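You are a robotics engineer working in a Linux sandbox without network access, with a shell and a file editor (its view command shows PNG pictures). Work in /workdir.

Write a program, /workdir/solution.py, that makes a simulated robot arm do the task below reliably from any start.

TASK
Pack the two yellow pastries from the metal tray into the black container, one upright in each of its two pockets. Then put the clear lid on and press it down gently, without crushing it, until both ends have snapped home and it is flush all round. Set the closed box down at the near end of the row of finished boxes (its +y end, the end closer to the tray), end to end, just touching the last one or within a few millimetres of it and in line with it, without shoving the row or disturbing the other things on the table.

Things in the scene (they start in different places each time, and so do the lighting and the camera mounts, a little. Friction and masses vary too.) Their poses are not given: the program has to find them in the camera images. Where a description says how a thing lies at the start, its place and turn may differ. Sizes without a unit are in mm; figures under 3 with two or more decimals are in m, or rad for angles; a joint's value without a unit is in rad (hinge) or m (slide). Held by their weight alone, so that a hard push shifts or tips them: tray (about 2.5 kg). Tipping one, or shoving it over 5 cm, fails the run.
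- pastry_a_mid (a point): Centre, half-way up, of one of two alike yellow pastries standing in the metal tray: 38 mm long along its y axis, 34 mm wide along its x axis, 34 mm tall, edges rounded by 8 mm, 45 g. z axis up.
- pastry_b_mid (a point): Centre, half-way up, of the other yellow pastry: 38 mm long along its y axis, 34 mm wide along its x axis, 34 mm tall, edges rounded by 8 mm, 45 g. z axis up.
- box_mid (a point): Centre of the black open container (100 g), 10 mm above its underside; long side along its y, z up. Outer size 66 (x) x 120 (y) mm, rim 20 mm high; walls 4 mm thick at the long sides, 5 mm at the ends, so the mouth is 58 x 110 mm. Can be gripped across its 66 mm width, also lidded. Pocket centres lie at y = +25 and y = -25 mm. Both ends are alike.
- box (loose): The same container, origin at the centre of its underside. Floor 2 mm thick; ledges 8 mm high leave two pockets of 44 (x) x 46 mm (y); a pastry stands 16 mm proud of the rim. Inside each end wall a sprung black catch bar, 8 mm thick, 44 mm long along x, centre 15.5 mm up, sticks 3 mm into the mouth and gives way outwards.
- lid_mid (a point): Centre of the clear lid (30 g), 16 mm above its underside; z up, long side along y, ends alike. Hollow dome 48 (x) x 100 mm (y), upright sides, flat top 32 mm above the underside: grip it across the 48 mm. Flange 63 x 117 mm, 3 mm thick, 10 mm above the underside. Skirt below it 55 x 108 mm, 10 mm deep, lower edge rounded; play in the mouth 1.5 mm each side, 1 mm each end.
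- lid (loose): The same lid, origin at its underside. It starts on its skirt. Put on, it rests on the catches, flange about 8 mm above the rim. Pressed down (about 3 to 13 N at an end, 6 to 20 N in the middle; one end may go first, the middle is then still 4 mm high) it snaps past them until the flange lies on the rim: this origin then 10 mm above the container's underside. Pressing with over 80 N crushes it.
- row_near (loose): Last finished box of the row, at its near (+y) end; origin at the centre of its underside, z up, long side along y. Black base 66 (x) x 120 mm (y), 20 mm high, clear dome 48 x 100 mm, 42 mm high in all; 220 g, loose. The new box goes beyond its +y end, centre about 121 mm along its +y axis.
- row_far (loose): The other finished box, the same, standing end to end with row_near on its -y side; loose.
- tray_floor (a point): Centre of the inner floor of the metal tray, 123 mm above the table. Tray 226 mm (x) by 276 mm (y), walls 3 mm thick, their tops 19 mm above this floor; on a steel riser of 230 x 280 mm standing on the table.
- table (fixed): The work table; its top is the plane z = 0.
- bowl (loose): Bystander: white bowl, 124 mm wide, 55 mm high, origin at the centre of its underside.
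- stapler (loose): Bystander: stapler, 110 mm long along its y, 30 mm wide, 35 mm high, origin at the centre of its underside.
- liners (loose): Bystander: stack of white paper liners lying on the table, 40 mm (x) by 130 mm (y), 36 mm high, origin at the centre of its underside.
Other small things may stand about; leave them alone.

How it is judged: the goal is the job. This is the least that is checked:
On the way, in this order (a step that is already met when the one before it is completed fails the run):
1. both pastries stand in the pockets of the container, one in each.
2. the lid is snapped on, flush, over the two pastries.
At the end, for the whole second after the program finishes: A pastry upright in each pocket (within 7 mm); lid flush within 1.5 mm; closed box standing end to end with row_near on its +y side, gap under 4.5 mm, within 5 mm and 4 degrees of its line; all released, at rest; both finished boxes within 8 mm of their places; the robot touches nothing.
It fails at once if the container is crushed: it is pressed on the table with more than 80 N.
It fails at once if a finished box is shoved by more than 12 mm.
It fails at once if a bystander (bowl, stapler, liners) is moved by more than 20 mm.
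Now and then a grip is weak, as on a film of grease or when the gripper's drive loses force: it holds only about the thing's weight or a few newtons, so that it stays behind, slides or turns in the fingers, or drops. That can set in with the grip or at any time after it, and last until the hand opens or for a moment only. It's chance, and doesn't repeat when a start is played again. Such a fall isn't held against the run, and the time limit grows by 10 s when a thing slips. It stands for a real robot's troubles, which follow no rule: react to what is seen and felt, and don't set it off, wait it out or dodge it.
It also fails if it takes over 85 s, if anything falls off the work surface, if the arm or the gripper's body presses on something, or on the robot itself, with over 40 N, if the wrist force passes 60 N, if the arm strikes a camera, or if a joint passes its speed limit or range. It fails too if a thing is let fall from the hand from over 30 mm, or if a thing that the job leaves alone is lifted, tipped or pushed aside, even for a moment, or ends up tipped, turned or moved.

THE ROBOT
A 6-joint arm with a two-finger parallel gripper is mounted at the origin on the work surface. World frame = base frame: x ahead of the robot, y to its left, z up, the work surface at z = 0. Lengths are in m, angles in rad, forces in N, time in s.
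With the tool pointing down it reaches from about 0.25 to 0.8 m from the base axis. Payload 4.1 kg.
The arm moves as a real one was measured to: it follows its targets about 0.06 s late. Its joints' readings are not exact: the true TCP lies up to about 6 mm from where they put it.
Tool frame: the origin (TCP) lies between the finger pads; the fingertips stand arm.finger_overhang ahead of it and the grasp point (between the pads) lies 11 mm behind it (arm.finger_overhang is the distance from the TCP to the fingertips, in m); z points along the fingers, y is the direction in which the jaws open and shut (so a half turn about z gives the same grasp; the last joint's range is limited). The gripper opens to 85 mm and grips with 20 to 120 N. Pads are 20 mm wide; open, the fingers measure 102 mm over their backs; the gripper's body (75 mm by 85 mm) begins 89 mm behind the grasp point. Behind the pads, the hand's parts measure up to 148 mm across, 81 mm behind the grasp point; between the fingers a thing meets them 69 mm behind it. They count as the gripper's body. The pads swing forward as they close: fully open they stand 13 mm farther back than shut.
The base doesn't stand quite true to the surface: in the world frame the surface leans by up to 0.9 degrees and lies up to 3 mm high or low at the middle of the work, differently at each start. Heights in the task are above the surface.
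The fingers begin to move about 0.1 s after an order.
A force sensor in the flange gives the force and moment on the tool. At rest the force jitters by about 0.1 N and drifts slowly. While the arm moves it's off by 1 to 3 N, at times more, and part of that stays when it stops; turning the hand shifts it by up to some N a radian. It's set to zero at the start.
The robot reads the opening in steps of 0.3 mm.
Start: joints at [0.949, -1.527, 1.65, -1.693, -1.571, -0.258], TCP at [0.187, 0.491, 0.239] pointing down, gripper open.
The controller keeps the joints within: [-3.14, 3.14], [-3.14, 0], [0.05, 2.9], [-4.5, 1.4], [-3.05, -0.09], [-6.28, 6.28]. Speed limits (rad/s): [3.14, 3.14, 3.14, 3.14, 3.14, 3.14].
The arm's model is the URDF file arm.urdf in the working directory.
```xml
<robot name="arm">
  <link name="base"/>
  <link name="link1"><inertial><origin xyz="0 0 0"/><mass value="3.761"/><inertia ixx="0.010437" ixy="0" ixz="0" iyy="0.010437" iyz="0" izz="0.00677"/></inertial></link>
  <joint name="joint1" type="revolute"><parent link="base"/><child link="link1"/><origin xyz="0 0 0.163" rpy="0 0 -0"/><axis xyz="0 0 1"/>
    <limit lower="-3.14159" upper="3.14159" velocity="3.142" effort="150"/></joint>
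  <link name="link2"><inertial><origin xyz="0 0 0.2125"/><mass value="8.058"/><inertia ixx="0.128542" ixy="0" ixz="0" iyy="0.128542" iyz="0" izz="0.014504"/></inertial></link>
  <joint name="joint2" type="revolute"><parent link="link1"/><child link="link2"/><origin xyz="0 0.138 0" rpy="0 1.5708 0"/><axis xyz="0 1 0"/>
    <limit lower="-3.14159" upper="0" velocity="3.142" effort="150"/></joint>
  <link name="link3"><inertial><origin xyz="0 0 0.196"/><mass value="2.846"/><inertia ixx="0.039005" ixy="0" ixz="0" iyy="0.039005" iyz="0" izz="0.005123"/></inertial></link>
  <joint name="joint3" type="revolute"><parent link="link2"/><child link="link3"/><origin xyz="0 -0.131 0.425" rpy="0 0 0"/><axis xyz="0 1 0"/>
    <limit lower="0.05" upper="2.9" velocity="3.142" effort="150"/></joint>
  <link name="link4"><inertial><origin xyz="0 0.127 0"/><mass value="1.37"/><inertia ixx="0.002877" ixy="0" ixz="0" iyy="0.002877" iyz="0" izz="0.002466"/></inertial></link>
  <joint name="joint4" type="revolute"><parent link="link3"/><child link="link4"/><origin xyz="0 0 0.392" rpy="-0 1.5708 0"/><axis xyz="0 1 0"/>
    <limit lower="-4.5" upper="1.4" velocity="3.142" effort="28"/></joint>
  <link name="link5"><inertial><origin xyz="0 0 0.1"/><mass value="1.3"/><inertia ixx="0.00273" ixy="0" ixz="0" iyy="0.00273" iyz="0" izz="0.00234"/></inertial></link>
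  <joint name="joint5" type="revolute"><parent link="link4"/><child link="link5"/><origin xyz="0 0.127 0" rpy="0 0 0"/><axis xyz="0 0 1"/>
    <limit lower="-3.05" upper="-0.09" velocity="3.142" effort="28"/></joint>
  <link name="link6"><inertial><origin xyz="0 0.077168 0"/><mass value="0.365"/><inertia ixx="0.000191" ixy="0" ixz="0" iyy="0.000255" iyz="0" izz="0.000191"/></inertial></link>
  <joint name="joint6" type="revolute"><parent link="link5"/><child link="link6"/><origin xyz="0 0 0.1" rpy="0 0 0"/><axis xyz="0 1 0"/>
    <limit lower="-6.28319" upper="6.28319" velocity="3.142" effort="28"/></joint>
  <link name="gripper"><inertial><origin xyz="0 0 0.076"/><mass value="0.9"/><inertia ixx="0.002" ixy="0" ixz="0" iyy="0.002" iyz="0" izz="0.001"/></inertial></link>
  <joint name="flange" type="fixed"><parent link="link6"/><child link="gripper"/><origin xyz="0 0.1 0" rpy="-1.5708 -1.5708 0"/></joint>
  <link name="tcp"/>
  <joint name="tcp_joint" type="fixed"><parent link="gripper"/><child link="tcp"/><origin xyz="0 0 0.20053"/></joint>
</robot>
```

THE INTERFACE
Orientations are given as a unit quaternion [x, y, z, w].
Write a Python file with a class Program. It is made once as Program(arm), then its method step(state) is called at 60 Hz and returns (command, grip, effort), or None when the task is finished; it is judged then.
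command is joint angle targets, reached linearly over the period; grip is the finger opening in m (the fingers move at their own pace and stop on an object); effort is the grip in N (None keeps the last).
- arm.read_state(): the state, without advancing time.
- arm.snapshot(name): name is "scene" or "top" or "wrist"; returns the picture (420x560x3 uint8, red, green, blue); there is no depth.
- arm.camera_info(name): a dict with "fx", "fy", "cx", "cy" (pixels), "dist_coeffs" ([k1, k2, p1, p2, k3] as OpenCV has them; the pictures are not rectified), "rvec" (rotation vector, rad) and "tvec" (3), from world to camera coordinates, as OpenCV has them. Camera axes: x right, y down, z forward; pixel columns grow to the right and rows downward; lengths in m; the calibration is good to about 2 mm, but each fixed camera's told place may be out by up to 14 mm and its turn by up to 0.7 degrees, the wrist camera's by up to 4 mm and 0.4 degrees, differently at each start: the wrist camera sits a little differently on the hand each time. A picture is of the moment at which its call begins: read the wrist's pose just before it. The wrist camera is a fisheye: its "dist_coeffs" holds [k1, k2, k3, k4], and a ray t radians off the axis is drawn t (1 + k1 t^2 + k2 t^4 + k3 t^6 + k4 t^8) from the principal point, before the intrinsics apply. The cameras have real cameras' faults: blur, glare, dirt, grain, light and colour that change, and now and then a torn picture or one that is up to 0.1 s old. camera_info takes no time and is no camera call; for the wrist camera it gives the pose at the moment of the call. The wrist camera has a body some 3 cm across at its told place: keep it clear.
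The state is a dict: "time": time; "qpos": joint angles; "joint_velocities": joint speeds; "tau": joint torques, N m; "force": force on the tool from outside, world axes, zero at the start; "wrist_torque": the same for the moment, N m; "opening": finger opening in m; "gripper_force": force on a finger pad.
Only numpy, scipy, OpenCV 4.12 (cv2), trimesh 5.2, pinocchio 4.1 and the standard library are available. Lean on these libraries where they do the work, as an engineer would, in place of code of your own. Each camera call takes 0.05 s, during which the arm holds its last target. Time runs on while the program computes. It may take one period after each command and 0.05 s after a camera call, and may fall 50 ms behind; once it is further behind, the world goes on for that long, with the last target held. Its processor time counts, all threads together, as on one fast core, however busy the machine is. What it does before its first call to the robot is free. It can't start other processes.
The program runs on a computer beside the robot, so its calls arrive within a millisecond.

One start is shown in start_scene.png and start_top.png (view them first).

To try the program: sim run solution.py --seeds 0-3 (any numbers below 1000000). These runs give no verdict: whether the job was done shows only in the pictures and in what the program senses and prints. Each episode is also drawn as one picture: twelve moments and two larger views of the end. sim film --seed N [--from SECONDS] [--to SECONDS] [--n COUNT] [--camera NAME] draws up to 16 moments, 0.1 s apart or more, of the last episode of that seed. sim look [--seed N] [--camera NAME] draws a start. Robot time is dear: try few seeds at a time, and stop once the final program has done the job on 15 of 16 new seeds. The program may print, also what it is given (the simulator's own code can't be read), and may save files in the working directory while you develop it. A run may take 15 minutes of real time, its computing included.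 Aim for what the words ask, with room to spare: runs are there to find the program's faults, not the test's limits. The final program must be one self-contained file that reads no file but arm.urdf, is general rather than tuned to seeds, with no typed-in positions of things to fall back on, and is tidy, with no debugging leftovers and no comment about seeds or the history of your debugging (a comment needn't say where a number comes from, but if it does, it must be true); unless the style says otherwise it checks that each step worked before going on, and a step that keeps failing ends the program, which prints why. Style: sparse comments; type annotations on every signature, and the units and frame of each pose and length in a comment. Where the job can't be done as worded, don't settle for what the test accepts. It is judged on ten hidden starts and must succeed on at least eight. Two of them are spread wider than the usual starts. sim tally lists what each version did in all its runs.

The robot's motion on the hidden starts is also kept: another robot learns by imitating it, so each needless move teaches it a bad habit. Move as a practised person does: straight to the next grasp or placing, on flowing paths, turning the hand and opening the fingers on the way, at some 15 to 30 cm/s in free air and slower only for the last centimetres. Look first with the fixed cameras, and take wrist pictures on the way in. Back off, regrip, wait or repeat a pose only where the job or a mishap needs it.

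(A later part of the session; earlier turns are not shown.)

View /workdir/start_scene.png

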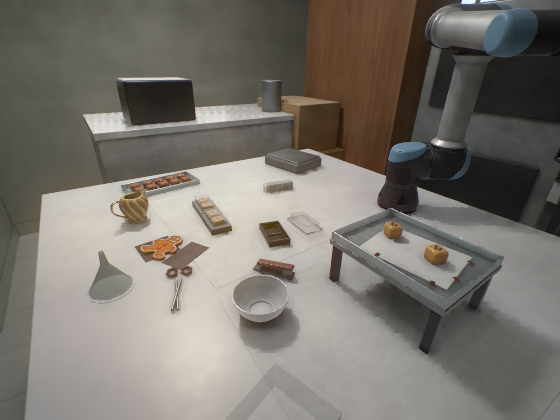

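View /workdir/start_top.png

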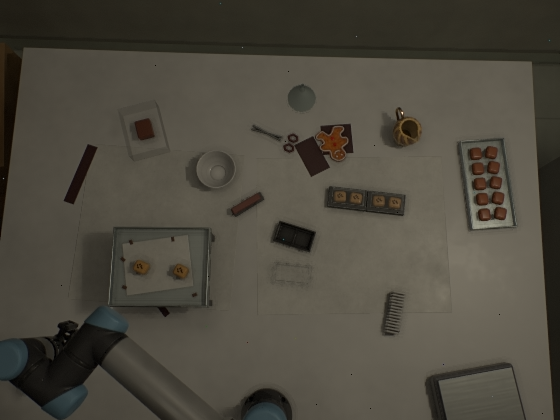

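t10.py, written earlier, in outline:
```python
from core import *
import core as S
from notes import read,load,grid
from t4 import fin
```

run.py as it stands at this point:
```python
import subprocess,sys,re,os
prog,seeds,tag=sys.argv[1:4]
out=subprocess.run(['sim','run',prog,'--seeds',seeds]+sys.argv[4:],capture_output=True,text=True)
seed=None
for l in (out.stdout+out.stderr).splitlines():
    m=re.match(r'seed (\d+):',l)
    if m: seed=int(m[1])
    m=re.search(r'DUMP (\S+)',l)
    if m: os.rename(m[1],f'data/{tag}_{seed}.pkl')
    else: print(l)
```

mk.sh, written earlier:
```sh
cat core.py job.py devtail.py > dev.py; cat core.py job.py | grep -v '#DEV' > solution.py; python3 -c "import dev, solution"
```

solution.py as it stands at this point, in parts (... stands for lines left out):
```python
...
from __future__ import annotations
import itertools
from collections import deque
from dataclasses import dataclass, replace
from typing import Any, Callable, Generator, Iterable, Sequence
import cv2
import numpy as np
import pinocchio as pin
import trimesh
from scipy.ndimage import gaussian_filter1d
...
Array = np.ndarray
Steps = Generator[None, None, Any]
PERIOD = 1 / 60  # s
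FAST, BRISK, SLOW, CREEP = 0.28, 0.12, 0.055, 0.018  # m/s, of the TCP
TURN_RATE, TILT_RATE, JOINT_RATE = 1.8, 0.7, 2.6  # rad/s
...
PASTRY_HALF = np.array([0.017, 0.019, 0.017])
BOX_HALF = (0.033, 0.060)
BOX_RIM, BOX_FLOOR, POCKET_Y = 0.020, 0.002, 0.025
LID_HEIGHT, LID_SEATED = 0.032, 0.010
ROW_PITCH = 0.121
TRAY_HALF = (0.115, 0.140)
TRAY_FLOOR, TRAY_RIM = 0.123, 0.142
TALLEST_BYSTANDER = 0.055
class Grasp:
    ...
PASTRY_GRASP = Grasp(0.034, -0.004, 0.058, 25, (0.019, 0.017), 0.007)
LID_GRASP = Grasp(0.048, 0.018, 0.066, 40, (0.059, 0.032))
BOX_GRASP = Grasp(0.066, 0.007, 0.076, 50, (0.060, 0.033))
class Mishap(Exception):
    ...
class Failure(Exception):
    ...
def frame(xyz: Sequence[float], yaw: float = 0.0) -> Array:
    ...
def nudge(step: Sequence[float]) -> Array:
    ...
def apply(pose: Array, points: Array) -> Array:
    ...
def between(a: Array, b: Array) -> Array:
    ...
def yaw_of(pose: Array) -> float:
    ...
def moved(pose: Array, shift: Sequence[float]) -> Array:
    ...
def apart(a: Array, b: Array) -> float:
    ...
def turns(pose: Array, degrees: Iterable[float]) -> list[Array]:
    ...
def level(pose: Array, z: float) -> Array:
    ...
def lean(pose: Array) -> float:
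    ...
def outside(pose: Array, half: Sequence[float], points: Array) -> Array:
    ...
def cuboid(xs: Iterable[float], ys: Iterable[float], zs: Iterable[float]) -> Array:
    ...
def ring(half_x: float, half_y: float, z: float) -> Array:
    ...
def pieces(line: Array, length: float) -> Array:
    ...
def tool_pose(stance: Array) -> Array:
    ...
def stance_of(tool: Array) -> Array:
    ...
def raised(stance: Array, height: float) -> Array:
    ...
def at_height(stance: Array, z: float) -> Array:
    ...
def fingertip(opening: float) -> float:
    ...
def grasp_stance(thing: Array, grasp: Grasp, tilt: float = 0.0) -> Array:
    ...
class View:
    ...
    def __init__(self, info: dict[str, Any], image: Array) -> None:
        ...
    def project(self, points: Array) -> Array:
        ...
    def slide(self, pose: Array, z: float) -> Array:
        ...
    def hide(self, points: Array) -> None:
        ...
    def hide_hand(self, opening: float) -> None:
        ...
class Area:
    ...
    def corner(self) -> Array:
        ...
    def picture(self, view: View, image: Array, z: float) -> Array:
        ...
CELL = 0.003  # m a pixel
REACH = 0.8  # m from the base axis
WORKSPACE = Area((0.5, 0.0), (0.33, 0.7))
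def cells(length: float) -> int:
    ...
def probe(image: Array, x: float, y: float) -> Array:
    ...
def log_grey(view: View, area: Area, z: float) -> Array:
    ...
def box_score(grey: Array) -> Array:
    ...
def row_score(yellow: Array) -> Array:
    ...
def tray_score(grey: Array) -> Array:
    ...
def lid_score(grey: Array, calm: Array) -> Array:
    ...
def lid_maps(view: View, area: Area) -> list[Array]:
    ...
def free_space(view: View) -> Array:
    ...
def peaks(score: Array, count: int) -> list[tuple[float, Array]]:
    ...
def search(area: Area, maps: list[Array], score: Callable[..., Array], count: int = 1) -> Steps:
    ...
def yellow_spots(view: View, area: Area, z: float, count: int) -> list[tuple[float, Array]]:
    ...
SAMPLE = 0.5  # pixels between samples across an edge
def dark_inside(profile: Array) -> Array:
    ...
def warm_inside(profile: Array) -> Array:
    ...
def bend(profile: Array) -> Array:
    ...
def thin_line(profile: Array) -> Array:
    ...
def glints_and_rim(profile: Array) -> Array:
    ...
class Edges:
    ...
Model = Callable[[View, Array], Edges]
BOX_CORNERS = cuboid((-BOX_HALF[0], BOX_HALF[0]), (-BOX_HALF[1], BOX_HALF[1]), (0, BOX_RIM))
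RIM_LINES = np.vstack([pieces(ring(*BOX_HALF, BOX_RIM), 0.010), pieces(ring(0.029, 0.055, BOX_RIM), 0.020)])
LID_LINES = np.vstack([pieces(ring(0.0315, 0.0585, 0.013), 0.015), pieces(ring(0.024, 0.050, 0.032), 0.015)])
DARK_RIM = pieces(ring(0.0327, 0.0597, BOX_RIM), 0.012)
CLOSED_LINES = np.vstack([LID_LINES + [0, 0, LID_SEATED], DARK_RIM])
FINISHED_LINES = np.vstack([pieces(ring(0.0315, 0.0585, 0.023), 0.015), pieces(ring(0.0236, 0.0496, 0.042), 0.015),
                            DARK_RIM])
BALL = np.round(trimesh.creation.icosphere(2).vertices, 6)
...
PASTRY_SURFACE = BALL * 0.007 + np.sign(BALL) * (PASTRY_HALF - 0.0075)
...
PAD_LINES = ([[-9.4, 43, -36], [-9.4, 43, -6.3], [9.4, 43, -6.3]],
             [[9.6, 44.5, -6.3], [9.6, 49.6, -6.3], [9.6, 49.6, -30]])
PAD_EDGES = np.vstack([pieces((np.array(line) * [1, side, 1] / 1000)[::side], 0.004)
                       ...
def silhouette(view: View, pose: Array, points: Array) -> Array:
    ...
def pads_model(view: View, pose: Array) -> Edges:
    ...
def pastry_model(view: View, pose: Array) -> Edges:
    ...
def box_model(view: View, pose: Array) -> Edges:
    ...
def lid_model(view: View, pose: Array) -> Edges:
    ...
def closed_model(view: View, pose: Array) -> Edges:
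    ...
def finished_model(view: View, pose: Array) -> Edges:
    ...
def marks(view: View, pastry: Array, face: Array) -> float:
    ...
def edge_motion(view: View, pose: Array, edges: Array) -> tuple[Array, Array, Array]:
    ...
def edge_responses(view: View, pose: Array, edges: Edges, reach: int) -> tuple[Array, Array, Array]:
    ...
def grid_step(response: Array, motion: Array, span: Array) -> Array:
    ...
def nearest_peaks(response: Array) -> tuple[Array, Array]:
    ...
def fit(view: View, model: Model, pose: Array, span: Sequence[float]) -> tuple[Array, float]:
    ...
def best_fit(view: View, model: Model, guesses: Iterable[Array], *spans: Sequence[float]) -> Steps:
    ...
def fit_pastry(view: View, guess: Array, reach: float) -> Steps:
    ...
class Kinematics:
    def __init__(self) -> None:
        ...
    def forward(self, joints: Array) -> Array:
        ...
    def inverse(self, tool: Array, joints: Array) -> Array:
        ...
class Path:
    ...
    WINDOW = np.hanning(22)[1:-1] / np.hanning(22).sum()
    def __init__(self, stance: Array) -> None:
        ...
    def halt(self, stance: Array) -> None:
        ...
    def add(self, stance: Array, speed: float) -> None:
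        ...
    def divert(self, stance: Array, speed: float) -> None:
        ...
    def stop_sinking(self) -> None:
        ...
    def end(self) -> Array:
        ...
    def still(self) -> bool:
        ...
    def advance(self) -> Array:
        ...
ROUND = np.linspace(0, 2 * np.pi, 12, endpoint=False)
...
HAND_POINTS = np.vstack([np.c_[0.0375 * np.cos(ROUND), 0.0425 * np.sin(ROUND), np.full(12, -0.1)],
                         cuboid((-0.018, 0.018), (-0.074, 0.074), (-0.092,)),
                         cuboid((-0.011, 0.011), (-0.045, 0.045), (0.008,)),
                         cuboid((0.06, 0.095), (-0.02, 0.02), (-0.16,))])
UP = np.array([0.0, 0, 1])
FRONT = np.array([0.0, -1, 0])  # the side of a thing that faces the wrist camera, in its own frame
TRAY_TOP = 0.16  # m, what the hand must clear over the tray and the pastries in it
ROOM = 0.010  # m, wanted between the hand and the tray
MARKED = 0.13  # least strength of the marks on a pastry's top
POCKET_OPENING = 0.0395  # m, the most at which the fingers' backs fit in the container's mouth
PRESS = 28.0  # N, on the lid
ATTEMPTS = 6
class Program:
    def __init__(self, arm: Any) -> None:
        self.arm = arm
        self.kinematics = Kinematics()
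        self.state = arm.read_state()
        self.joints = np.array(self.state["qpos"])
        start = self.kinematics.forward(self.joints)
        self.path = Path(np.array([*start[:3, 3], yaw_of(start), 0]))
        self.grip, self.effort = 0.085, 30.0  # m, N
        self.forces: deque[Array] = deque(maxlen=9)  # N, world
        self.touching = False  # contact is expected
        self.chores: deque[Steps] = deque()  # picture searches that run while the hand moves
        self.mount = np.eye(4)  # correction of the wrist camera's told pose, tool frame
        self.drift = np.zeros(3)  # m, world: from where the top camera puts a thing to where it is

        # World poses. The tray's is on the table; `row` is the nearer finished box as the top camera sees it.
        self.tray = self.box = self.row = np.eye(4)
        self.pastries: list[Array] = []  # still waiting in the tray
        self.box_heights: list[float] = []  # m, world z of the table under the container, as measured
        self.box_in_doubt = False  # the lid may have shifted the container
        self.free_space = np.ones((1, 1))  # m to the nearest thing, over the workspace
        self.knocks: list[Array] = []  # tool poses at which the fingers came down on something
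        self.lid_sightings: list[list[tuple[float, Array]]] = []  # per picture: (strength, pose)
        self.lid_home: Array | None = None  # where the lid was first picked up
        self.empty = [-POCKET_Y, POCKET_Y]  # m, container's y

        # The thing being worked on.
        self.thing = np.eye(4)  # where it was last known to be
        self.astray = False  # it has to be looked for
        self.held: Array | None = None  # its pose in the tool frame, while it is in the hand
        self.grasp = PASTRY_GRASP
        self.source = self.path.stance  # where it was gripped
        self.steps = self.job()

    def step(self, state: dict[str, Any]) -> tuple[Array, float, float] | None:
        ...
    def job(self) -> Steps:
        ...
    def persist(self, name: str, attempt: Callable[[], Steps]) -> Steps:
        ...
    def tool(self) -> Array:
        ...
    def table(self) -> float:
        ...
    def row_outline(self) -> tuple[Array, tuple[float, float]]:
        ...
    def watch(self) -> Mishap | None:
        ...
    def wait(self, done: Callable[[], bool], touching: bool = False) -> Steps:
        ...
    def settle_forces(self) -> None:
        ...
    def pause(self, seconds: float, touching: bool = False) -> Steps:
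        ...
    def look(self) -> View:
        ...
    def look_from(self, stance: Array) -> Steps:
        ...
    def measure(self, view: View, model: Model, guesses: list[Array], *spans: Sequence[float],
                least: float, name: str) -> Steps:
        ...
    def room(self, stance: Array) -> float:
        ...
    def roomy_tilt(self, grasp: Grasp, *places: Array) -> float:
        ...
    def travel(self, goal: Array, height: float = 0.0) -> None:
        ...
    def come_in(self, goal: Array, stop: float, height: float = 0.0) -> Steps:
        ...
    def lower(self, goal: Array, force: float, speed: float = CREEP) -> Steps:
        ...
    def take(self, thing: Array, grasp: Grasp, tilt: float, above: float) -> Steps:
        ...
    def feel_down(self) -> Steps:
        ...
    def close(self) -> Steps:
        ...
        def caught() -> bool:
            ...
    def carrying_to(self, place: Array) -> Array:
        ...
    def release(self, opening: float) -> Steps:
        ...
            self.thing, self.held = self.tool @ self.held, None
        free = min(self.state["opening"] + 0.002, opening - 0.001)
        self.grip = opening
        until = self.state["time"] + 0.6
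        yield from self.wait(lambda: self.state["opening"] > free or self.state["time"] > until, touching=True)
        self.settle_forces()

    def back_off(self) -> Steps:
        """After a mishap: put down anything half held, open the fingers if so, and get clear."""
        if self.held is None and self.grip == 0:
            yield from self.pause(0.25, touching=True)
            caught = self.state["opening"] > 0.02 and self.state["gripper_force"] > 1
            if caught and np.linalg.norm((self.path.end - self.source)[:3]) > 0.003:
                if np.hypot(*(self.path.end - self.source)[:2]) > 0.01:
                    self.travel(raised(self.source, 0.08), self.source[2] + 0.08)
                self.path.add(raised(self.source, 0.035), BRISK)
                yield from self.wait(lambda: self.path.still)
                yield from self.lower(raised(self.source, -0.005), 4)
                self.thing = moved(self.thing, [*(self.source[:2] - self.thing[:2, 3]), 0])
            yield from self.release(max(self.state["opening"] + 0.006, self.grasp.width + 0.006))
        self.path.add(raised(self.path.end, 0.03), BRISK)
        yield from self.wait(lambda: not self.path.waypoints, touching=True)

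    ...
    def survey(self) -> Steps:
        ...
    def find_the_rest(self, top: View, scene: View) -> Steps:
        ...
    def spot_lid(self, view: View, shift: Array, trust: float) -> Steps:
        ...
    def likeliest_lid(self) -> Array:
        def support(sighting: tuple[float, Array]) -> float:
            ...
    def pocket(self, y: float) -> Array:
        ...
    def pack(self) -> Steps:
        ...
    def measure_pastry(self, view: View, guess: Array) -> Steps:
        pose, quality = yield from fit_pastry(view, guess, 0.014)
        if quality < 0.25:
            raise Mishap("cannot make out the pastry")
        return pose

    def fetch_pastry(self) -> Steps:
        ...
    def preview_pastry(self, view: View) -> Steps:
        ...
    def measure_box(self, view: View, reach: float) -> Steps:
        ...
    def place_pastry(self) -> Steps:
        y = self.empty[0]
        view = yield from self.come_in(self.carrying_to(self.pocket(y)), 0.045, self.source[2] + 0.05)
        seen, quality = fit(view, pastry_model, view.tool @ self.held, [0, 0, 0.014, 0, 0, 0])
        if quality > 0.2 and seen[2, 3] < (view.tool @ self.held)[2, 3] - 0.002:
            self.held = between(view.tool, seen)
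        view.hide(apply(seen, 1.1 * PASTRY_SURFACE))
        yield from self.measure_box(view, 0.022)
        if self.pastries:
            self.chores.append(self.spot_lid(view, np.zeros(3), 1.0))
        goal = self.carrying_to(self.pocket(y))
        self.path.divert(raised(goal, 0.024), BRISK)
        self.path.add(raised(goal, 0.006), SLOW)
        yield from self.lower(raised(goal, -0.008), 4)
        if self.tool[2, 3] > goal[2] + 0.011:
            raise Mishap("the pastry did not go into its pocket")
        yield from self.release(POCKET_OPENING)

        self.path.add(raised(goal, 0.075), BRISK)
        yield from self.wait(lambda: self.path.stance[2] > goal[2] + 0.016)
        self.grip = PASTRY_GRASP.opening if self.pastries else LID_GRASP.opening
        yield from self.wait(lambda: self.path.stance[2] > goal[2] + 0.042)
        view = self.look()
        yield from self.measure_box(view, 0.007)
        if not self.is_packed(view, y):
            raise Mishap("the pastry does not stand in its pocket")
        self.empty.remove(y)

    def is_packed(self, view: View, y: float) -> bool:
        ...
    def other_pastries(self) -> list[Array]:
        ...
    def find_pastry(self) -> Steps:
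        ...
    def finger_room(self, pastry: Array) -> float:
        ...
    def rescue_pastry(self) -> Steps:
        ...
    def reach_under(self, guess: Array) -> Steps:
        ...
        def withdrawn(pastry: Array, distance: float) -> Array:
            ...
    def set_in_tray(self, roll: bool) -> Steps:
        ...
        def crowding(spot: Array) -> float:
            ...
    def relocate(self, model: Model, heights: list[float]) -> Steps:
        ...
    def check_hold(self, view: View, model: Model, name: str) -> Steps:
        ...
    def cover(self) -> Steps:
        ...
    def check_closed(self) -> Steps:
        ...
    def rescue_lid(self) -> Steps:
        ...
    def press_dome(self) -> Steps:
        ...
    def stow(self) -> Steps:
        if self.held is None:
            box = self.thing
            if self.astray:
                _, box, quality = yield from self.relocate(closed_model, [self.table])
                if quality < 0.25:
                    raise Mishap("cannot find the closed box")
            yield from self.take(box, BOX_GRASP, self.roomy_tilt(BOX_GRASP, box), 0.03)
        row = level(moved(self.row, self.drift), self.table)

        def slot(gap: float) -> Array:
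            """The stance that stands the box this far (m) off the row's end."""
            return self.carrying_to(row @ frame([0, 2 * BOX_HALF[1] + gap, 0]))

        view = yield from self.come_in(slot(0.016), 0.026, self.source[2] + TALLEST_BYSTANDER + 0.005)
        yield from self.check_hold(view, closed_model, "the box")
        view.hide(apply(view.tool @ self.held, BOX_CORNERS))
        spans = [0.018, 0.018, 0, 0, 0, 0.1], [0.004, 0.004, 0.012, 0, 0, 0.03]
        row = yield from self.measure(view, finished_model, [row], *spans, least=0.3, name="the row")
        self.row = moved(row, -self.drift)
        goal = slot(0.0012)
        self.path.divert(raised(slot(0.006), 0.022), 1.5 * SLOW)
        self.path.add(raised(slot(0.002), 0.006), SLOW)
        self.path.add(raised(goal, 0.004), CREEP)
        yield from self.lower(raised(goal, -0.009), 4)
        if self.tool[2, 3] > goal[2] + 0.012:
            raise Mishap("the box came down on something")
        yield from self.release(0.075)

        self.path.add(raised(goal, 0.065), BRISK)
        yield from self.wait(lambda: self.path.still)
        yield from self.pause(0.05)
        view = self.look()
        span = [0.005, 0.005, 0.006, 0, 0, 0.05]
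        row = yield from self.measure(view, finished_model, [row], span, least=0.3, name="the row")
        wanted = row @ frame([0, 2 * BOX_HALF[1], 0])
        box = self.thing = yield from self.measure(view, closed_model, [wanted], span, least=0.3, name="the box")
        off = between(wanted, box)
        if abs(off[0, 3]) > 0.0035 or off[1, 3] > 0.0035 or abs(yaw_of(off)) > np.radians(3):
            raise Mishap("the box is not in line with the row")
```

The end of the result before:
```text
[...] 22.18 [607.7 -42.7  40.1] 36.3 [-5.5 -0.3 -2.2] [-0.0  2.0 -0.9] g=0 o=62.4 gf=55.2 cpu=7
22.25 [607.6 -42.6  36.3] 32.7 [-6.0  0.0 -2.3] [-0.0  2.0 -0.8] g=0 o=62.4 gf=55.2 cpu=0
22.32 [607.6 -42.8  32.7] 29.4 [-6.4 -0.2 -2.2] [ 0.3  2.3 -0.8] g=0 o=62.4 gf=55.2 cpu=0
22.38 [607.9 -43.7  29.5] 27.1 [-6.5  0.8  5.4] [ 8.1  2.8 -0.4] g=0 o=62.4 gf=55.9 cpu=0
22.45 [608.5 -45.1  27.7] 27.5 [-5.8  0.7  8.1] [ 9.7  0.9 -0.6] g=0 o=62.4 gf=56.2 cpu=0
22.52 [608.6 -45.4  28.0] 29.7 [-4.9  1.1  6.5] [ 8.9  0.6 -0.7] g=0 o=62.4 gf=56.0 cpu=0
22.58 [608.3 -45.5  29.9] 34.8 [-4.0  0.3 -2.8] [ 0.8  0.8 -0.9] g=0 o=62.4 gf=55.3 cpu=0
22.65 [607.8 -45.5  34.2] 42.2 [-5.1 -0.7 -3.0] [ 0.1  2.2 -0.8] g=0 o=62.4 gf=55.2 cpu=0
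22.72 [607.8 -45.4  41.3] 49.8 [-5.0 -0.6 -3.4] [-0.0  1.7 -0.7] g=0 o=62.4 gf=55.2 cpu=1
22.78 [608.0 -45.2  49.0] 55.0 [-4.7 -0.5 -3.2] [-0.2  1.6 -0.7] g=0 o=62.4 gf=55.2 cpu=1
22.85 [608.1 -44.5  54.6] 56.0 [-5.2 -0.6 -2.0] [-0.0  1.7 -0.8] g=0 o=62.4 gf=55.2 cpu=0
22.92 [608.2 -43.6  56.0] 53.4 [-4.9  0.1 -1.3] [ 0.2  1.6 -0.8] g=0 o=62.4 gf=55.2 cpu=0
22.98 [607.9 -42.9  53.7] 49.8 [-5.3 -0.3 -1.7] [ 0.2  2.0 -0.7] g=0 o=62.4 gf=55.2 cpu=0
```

```bash
cd /workdir && cat > t26.py <<'EOF'
from t10 import *
ims=[]
for f in ['d_103','d_0','d_1','d_2','d_3','d_4','d_5','d_6','d_7','x_8','x_9','x_10','x_11','x_12','x_13','x_14','x_15']:
    N=read(f,'note');t=read(f,'top')[0];v=View(t[0],t[1]);R=[n for n in N if n[0]=='the row'][0][7]
    r=fin(search(WORKSPACE,[WORKSPACE.picture(v,v.yellow,.035)],row_score))[0][1]
    e=min([p@frame([0,.0605,0]) for p in turns(r,(0,180))],key=lambda p:apart(p,R));e=frame([*e[:2,3],.02],yaw_of(R))
    g=np.mgrid[-.1:.1:.001,0:.28:.001].transpose(2,1,0);g=np.dstack([g,0*g[...,0]])
    im=cv2.remap(t[1],v.project(apply(e,g)).astype(np.float32),None,cv2.INTER_CUBIC)[...,::-1].copy()
    cv2.rectangle(im,(67,61),(133,181),(0,0,255),1);cv2.putText(im,f,(2,14),0,.5,(0,160,0),2);ims.append(cv2.resize(im,None,fx=1.4,fy=1.4))
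grid(ims,6,'m.png')
EOF
python3 t26.py
```

View /workdir/m.png

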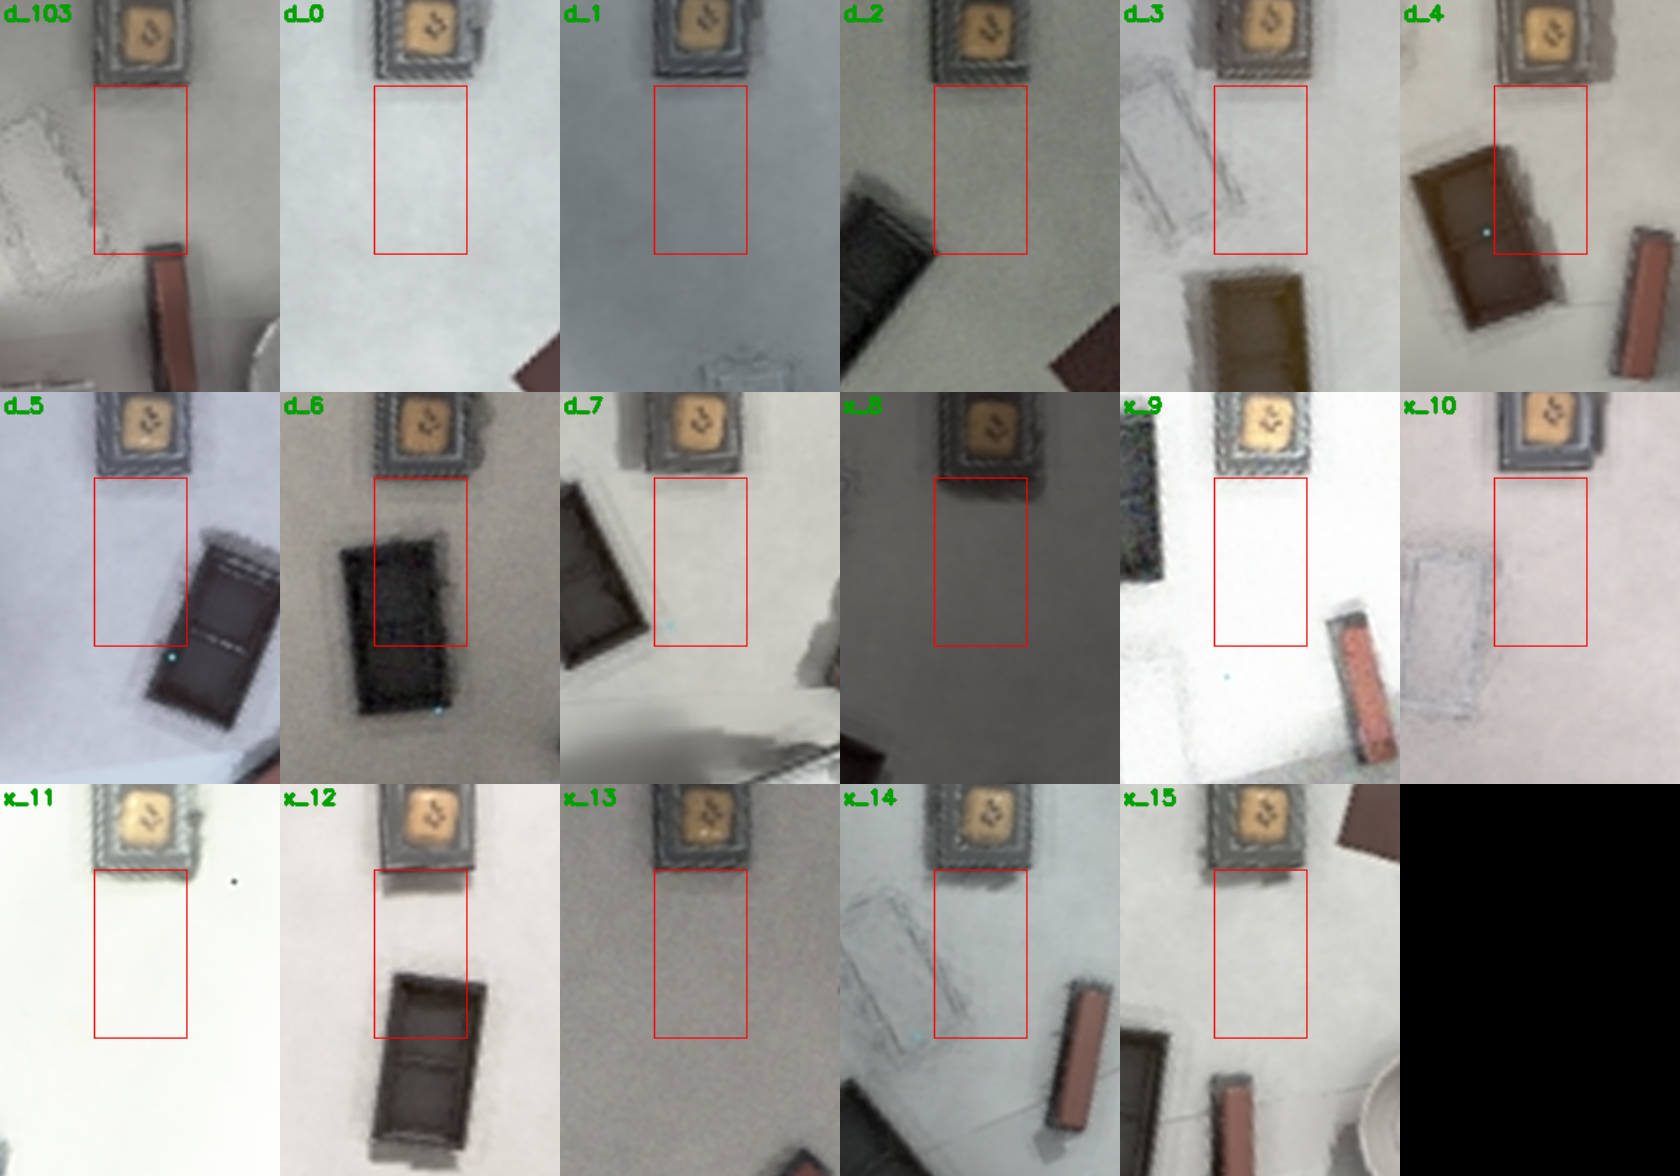

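```bash
cd /workdir && cat > t27.py <<'EOF'
from t10 import *
N=read('d_103','note');R=[n for n in N if n[0]=='the row'][0][7];ims=[]
for n in [n for n in N if n[0]=='the lid'][:1]+[n for n in N if n[0]=='the container'][-1:]+[n for n in N if n[0]=='the pastry'][-1:]:
    v=load(n);r,q=fit(v,finished_model,R,[.006,.006,0,0,0,.03]);print(between(R,r)[:3,3]*1e3,q,between(R,v.pose)[:3,3]*1e3)
    g=np.mgrid[-.07:.07:.00025,.03:.25:.00025].transpose(2,1,0);g=np.dstack([g,0*g[...,0]+.003])
    im=cv2.remap(n[2],v.project(apply(r,g)).astype(np.float32),None,cv2.INTER_CUBIC)[...,::-1].copy()
    cv2.rectangle(im,(148,120),(412,600),(0,0,255),1);ims.append(im)
grid(ims,3,'m.png')
EOF
python3 t27.py
```

View /workdir/m.png

```text
[-0.4  0.4  0. ] 0.4050669747212636 [-104.5   71.4  262.5]
[-1.4  0.5  0. ] 0.30362955067632 [-200.9  107.9  241.7]
[-1.2  2.1  0. ] 0.28453834274835316 [-126.   260.7  377.3]
```

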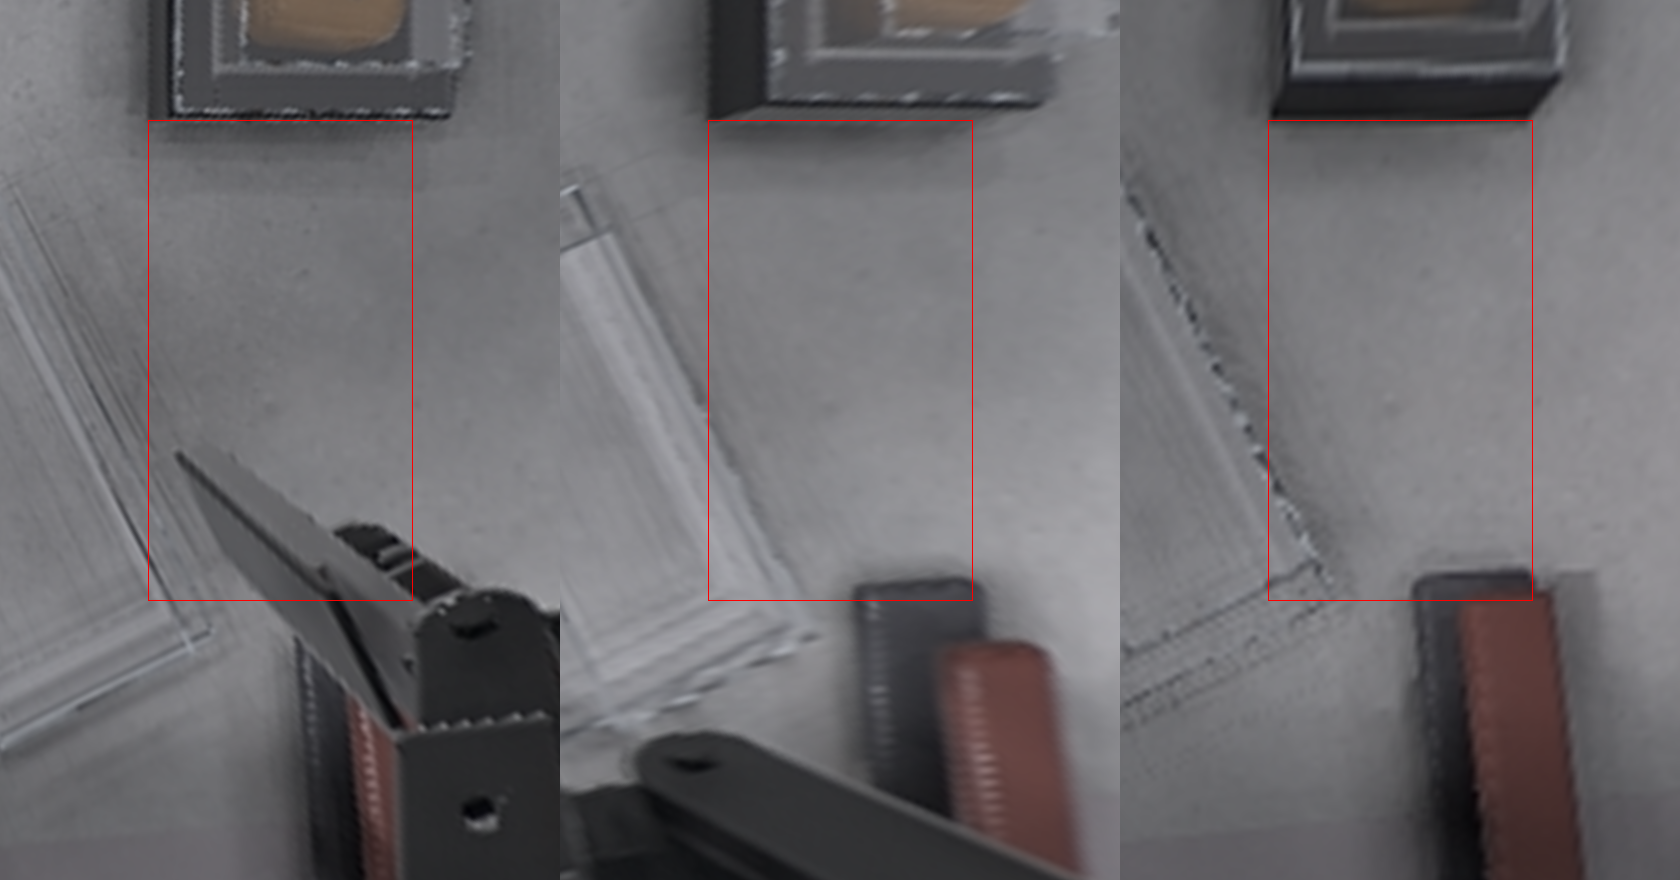

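```bash
cd /workdir && cat > ed9.py <<'EOF'
j=open('job.py').read()
def R(s,a,b):
    assert s.count(a)==1,(s.count(a),a)
    return s.replace(a,b)
j=R(j,'''                if np.hypot(*(self.path.end - self.source)[:2]) > 0.01:
                    self.travel(raised(self.source, 0.08), self.source[2] + 0.08)
                self.path.add(raised(self.source, 0.035), BRISK)
                yield from self.wait(lambda: self.path.still)
                yield from self.lower(raised(self.source, -0.005), 4)
                self.thing = moved(self.thing, [*(self.source[:2] - self.thing[:2, 3]), 0])
''','''                yield from self.put_back()
''')
j=R(j,'''    def back_off(self)''','''    def put_back(self) -> Steps:
        """Stand what is in the fingers where it was gripped, however low it hangs."""
        if np.hypot(*(self.path.end - self.source)[:2]) > 0.01:
            self.travel(raised(self.source, 0.08), self.source[2] + 0.08)
        self.path.add(raised(self.source, 0.035), BRISK)
        yield from self.wait(lambda: self.path.still)
        yield from self.lower(raised(self.source, -0.005), 4)
        self.thing = moved(self.thing, [*(self.source[:2] - self.thing[:2, 3]), 0])

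    def back_off(self)''')
j=R(j,'''        self.empty = [''','''        self.gaps = [0.0025, 0.001, 0.0035]  # m from the row's end, at which to try letting the box down
        self.empty = [''')
j=R(j,"come_in(slot(0.016), 0.026, self","come_in(slot(0.008), 0.04, self")
j=R(j,'''        self.path.divert(raised(slot(0.006), 0.022), 1.5 * SLOW)
        self.path.add(raised(slot(0.002), 0.006), SLOW)
        self.path.add(raised(goal, 0.004), CREEP)
        yield from self.lower(raised(goal, -0.009), 4)
        if self.tool[2, 3] > goal[2] + 0.012:
            raise Mishap("the box came down on something")
        yield from self.release(0.075)
''','''        self.path.divert(raised(slot(self.gaps[0]), 0.04), BRISK)
        self.path.add(raised(slot(self.gaps[0]), 0.008), SLOW)
        self.path.add(raised(goal, 0.004), 1.6 * CREEP)
        yield from self.lower(raised(goal, -0.009), 4)
        if self.tool[2, 3] > goal[2] + 0.012:
            self.gaps.pop(0)
            if self.gaps:
                raise Mishap("the box came down on something")
            yield from self.put_back()
            yield from self.release(BOX_GRASP.opening)
            self.path.add(raised(self.source, 0.065), BRISK)
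            yield from self.wait(lambda: self.path.still)
            raise Failure("something stands in the box's place at the end of the row")
        yield from self.release(0.072)
''')
j=R(j,'''        box = self.thing = yield from self.measure(view, closed_model, [wanted], span, least=0.3, name="the box")
        off = between(wanted, box)
        if abs(off[0, 3]) > 0.0035 or off[1, 3] > 0.0035 or abs(yaw_of(off)) > np.radians(3):
''','''        box = self.thing = yield from self.measure(view, closed_model, [wanted], span, least=0.3, name="the box")
        off = between(wanted, box)
        if abs(off[0, 3]) > 0.0035 or off[1, 3] > 0.0035 or abs(yaw_of(off)) > np.radians(3):
''')
open('job.py','w').write(j)
EOF
python3 ed9.py; sh mk.sh; python3 run.py dev.py 102-103 d | awk '/^seed/{p=1;print;next} /peaks/{print;p=0;next} /the lid/{p=1} p'
```

```text
seed 102: ran (25.08 s)
  peaks (forces smoothed over 0.04 s; joint_speed as a share of its limit): {'wrist_N': 35.76, 'joint_speed': 0.5}
    15.42 the lid [ 408.6 -145.    -7. ] 22.8 q=0.37 [-1.  -0.8 -2.6] [ 0.  -0.  -0.8]
    15.42 take tilt=0.0 aside=0.0 room=0.335
    16.32 grip 45.5 40.0
    17.90 hold [570.6  26.7  44.4] 22.9 q=0.65 [-0.1  0.8 -0.4] [0. 0. 0.]
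    19.30 lower 8.1 11.0
    19.65 the lid [572.3  25.7  -4.3] 22.9 q=0.56 [ 1.  -0.6 -0.9] [0.4 0.  0.1]
    19.65 take tilt=0.0 aside=0.0 room=0.182
    20.32 grip 62.7 52.8
    21.45 hold [547.3 -87.8  53.9] 0.2 q=0.52 [ 1.  -0.8 -1.2] [-0.  -0.   0.2]
    21.55 slid [546.2 -87.1  48.6] 0.2 q=0.59 [-0.1 -0.1 -6.5] [-0.   0.   0.2]
    21.58 the row [ 545.6 -209.9   -6.9] 3.0 q=0.55 [-0.9  5.  -2.6] [0. 0. 3.]
    22.72 lower 0.0 10.6
    23.77 the row [ 545.7 -209.9   -6.1] 2.9 q=0.54 [0.1 0.  0.9] [ 0. -0. -0.]
    23.78 the box [539.1 -88.8  -4.9] 2.9 q=0.54 [-0.3  1.3  1.2] [ 0. -0. -0.]
seed 103: ran (25.1 s)
  peaks (forces smoothed over 0.04 s; joint_speed as a share of its limit): {'wrist_N': 37.41, 'joint_speed': 0.47}
    14.58 the lid [533.  -44.2  -7.3] -18.9 q=0.52 [ 1.  -0.2 -1.4] [0.  0.  0.2]
    14.58 take tilt=0.0 aside=0.0 room=0.080
    15.47 grip 45.5 41.4
    16.62 hold [418.  -42.7  44.1] -13.0 q=0.73 [0.  0.1 0.8] [-0.  -0.   0.1]
    17.92 lower 7.9 12.3
    18.27 the lid [418.7 -43.3  -5.3] -13.1 q=0.45 [ 0.9 -0.4 -0.4] [-0. -0. -0.]
    18.27 take tilt=0.0 aside=0.0 room=0.075
    18.95 grip 62.9 50.1
    20.37 hold [611.7 -49.9  53.1] 4.5 q=0.48 [ 0.1 -0.2  0.1] [ 0.   0.  -0.5]
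    20.50 the row [ 626.1 -177.9   -6.7] 7.6 q=0.57 [ 3.1 -0.9 -0.8] [0.  0.  2.6]
    20.98 lower 0.0 37.1
    While adding the box to the row: the box came down on something.
    21.82 hold [609.3 -50.9  52.6] 7.3 q=0.45 [ 0.3  0.1 -0.3] [-0.   0.  -0.3]
    21.95 the row [ 626.  -178.    -6.8] 7.6 q=0.57 [-0.1 -0.  -0.9] [0. 0. 0.]
    22.78 lower 0.0 18.4
    23.78 the row [ 626.  -177.8   -6.1] 7.6 q=0.55 [0.  0.1 0.7] [0. 0. 0.]
    23.80 the box [610.9 -57.8 -13.2] 8.2 q=0.50 [ 1.   0.9 -7.1] [0.  0.  0.5]
seed 102 drawn, picture: /workdir/pics/film_56_102.png
seed 103 drawn, picture: /workdir/pics/film_56_103.png
2 run
```

```bash
cd /workdir && cat > t28.py <<'EOF'
from t10 import *
for f in ['d_103','d_102','d_0','d_1','d_2','d_3','d_4','d_5','d_6','d_7','x_8','x_9','x_10','x_11','x_12','x_13','x_14','x_15']:
    n=[n for n in read(f,'note') if n[0]=='the box'][-1];v=load(n);W=n[9] if n[9] is not None else n[7]
    R=[n for n in read(f,'note') if n[0]=='the row'][-1][7];W=R@frame([0,.12,0])
    sp=[.005,.005,.006,0,0,.05]
    T,q=fit(v,closed_model,W,sp)
    T2,q2=fin(best_fit(v,closed_model,[W@nudge([0,0,.005,a,0,0]) for a in(.085,-.085)],[.004,.004,.003,0,0,.04],[.001,.001,.002,.03,0,.01]))
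    T3,q3=fit(v,closed_model,T,[.001,.001,.003,.06,0,.01])
    print(f,between(W,T)[:3,3]*1e3,f'{q:.2f} | tilted',between(W,T2)[:3,3]*1e3,f'{np.degrees(lean(T2)):.1f} {q2:.2f} | {np.degrees(lean(T3)):.1f} {q3:.2f}')
EOF
python3 t28.py
```

View /workdir/pics/film_56_103.png

```text
d_103 [ 1.   0.9 -7.1] 0.50 | tilted [-0.5  1.8  6.7] 4.5 0.49 | 0.2 0.48
d_102 [-0.3  1.3  1.2] 0.54 | tilted [-0.3 -1.4  1.3] 4.3 0.51 | 0.8 0.55
d_0 [0.6 1.6 4.3] 0.66 | tilted [0.5 3.4 4.1] 4.4 0.61 | 0.2 0.65
d_1 [1.9 3.2 6.3] 0.46 | tilted [1.9 0.6 5.2] 4.3 0.38 | 0.4 0.49
d_2 [-0.1  1.3  5.9] 0.60 | tilted [-0.  -1.2  8.1] 4.9 0.48 | 0.2 0.61
d_3 [0.  1.8 3.6] 0.57 | tilted [ 0.3 -1.1  6.2] 4.9 0.51 | 0.2 0.58
d_4 [ 0.5  1.2 -0.6] 0.53 | tilted [ 0.4 -1.1  1.1] 5.2 0.49 | 0.3 0.55
d_5 [0.1 1.2 3.8] 0.57 | tilted [0.1 2.5 2.9] 3.0 0.50 | 0.3 0.57
d_6 [0.3 0.8 3.2] 0.49 | tilted [ 0.3 -1.2  4.5] 5.0 0.40 | 0.0 0.50
d_7 [0.  1.4 2.7] 0.59 | tilted [-0.   1.1  2.4] 4.0 0.56 | 0.3 0.59
x_8 [0.4 1.2 0. ] 0.56 | tilted [ 0.3 -0.9  1.4] 5.5 0.50 | 0.3 0.54
x_9 [-0.1  1.4  1.3] 0.55 | tilted [-0.  -0.3 -0.3] 3.2 0.51 | 0.8 0.52
x_10 [0.1 1.3 3.5] 0.60 | tilted [-0.  -1.4  6. ] 5.1 0.51 | 0.6 0.58
x_11 [0.2 1.2 0.5] 0.54 | tilted [0.2 3.  0.7] 4.4 0.47 | 0.0 0.54
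x_12 [ 0.4  1.1 -1. ] 0.55 | tilted [ 1.3 -1.3  5.7] 5.6 0.51 | 0.4 0.57
x_13 [-0.   0.8  1.9] 0.57 | tilted [-0.   2.5  1.6] 4.4 0.48 | 0.3 0.56
x_14 [ 0.5  1.  -1. ] 0.56 | tilted [ 0.4 -1.3 -0.9] 3.4 0.55 | 0.3 0.54
x_15 [0.6 1.3 2.2] 0.54 | tilted [0.7 1.1 4.7] 4.7 0.48 | 0.6 0.54
```

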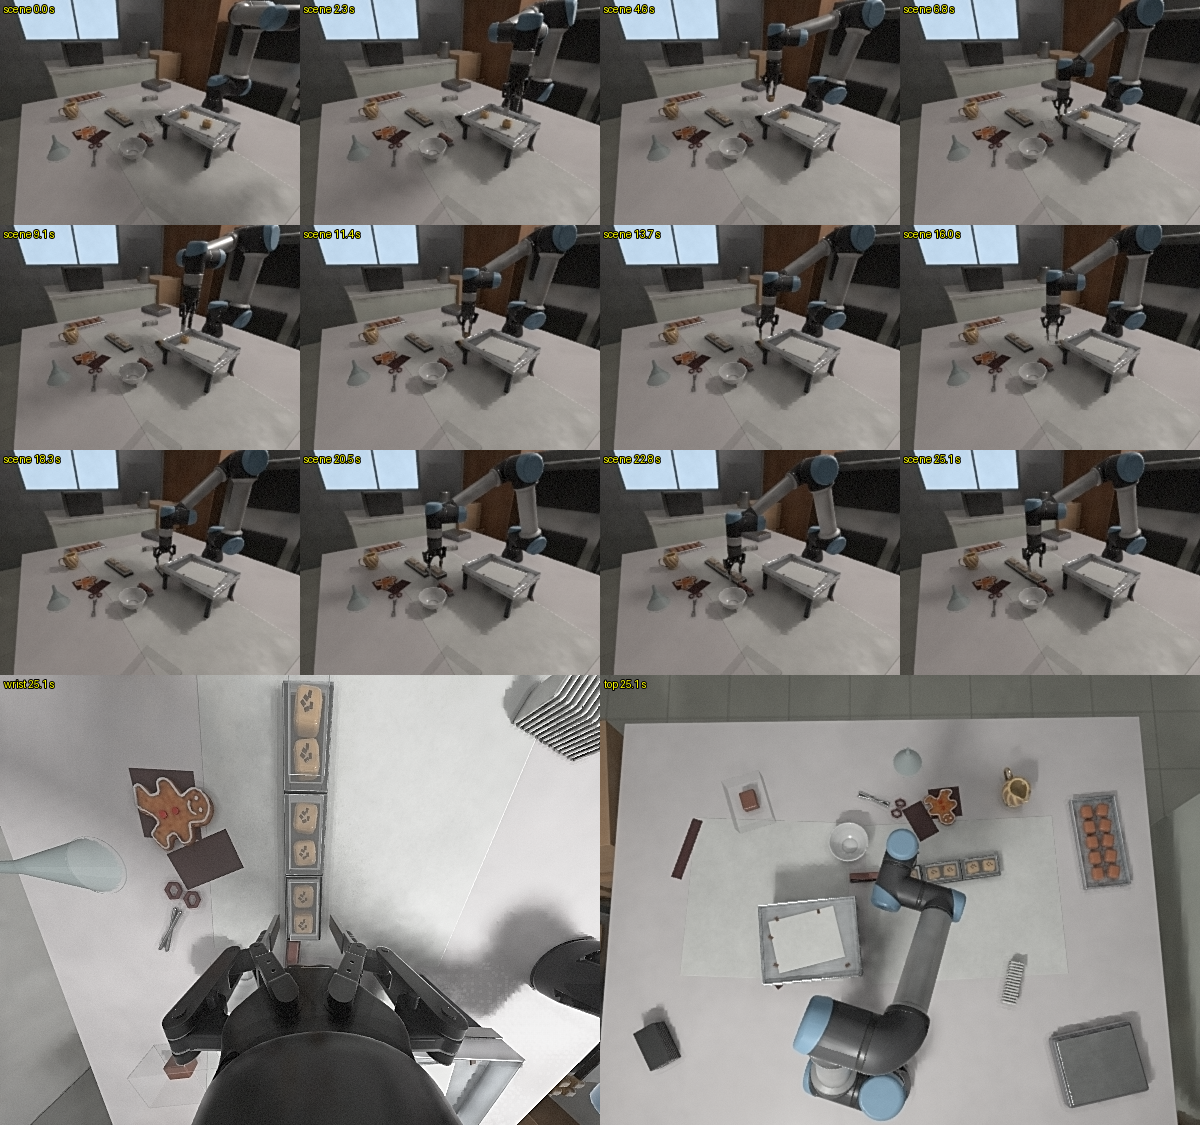

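```bash
cd /workdir && cat > ed10.py <<'EOF'
j=open('job.py').read()
a=j.index("        if self.tool[2, 3] > goal[2] + 0.012:\n            self.gaps");b=j.index("        yield from self.release(0.072)")
j=j[:a]+'''        if self.tool[2, 3] > goal[2] + 0.007:
            yield from self.give_way()
'''+j[b:]
j=j.rstrip('\n')+'''

    def give_way(self) -> Steps:
        """The box has met something above the table: try again, then with a new grip, but never push it aside."""
        self.gaps.pop(0)
        if len(self.gaps) < 2:
            yield from self.put_back()
            yield from self.release(BOX_GRASP.opening)
        if self.gaps:
            raise Mishap("the box came down on something")
        self.path.add(raised(self.source, 0.065), BRISK)
        yield from self.wait(lambda: self.path.still)
        raise Failure("something stands in the box's place at the end of the row")
'''
open('job.py','w').write(j)
EOF
python3 ed10.py; sh mk.sh; md5sum solution.py; sim run solution.py --seeds 103-107
```

```text
aa55ceb30eee7bf697fad1b9576214c5  solution.py
seed 103: ran (37.87 s)
  peaks (forces smoothed over 0.04 s; joint_speed as a share of its limit): {'wrist_N': 36.19, 'joint_speed': 0.47}
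  printed:
    While adding the box to the row: the box came down on something.
    While adding the box to the row: the box came down on something.
    Stopped: something stands in the box's place at the end of the row.
seed 104: ran (32.18 s)
  peaks (forces smoothed over 0.04 s; joint_speed as a share of its limit): {'wrist_N': 39.2, 'joint_speed': 0.49}
  printed:
    While packing a pastry: it slipped in the fingers.
seed 105: ran (27.3 s)
  peaks (forces smoothed over 0.04 s; joint_speed as a share of its limit): {'wrist_N': 33.7, 'joint_speed': 0.5}
seed 106: ran (25.98 s)
  peaks (forces smoothed over 0.04 s; joint_speed as a share of its limit): {'wrist_N': 37.28, 'joint_speed': 0.48}
seed 107: ran (24.37 s)
  peaks (forces smoothed over 0.04 s; joint_speed as a share of its limit): {'wrist_N': 33.57, 'joint_speed': 0.49}
seed 103 drawn, picture: /workdir/pics/film_61_103.png
seed 104 drawn, picture: /workdir/pics/film_61_104.png
seed 105 drawn, picture: /workdir/pics/film_61_105.png
seed 106 drawn, picture: /workdir/pics/film_61_106.png
seed 107 drawn, picture: /workdir/pics/film_61_107.png
5 run
```

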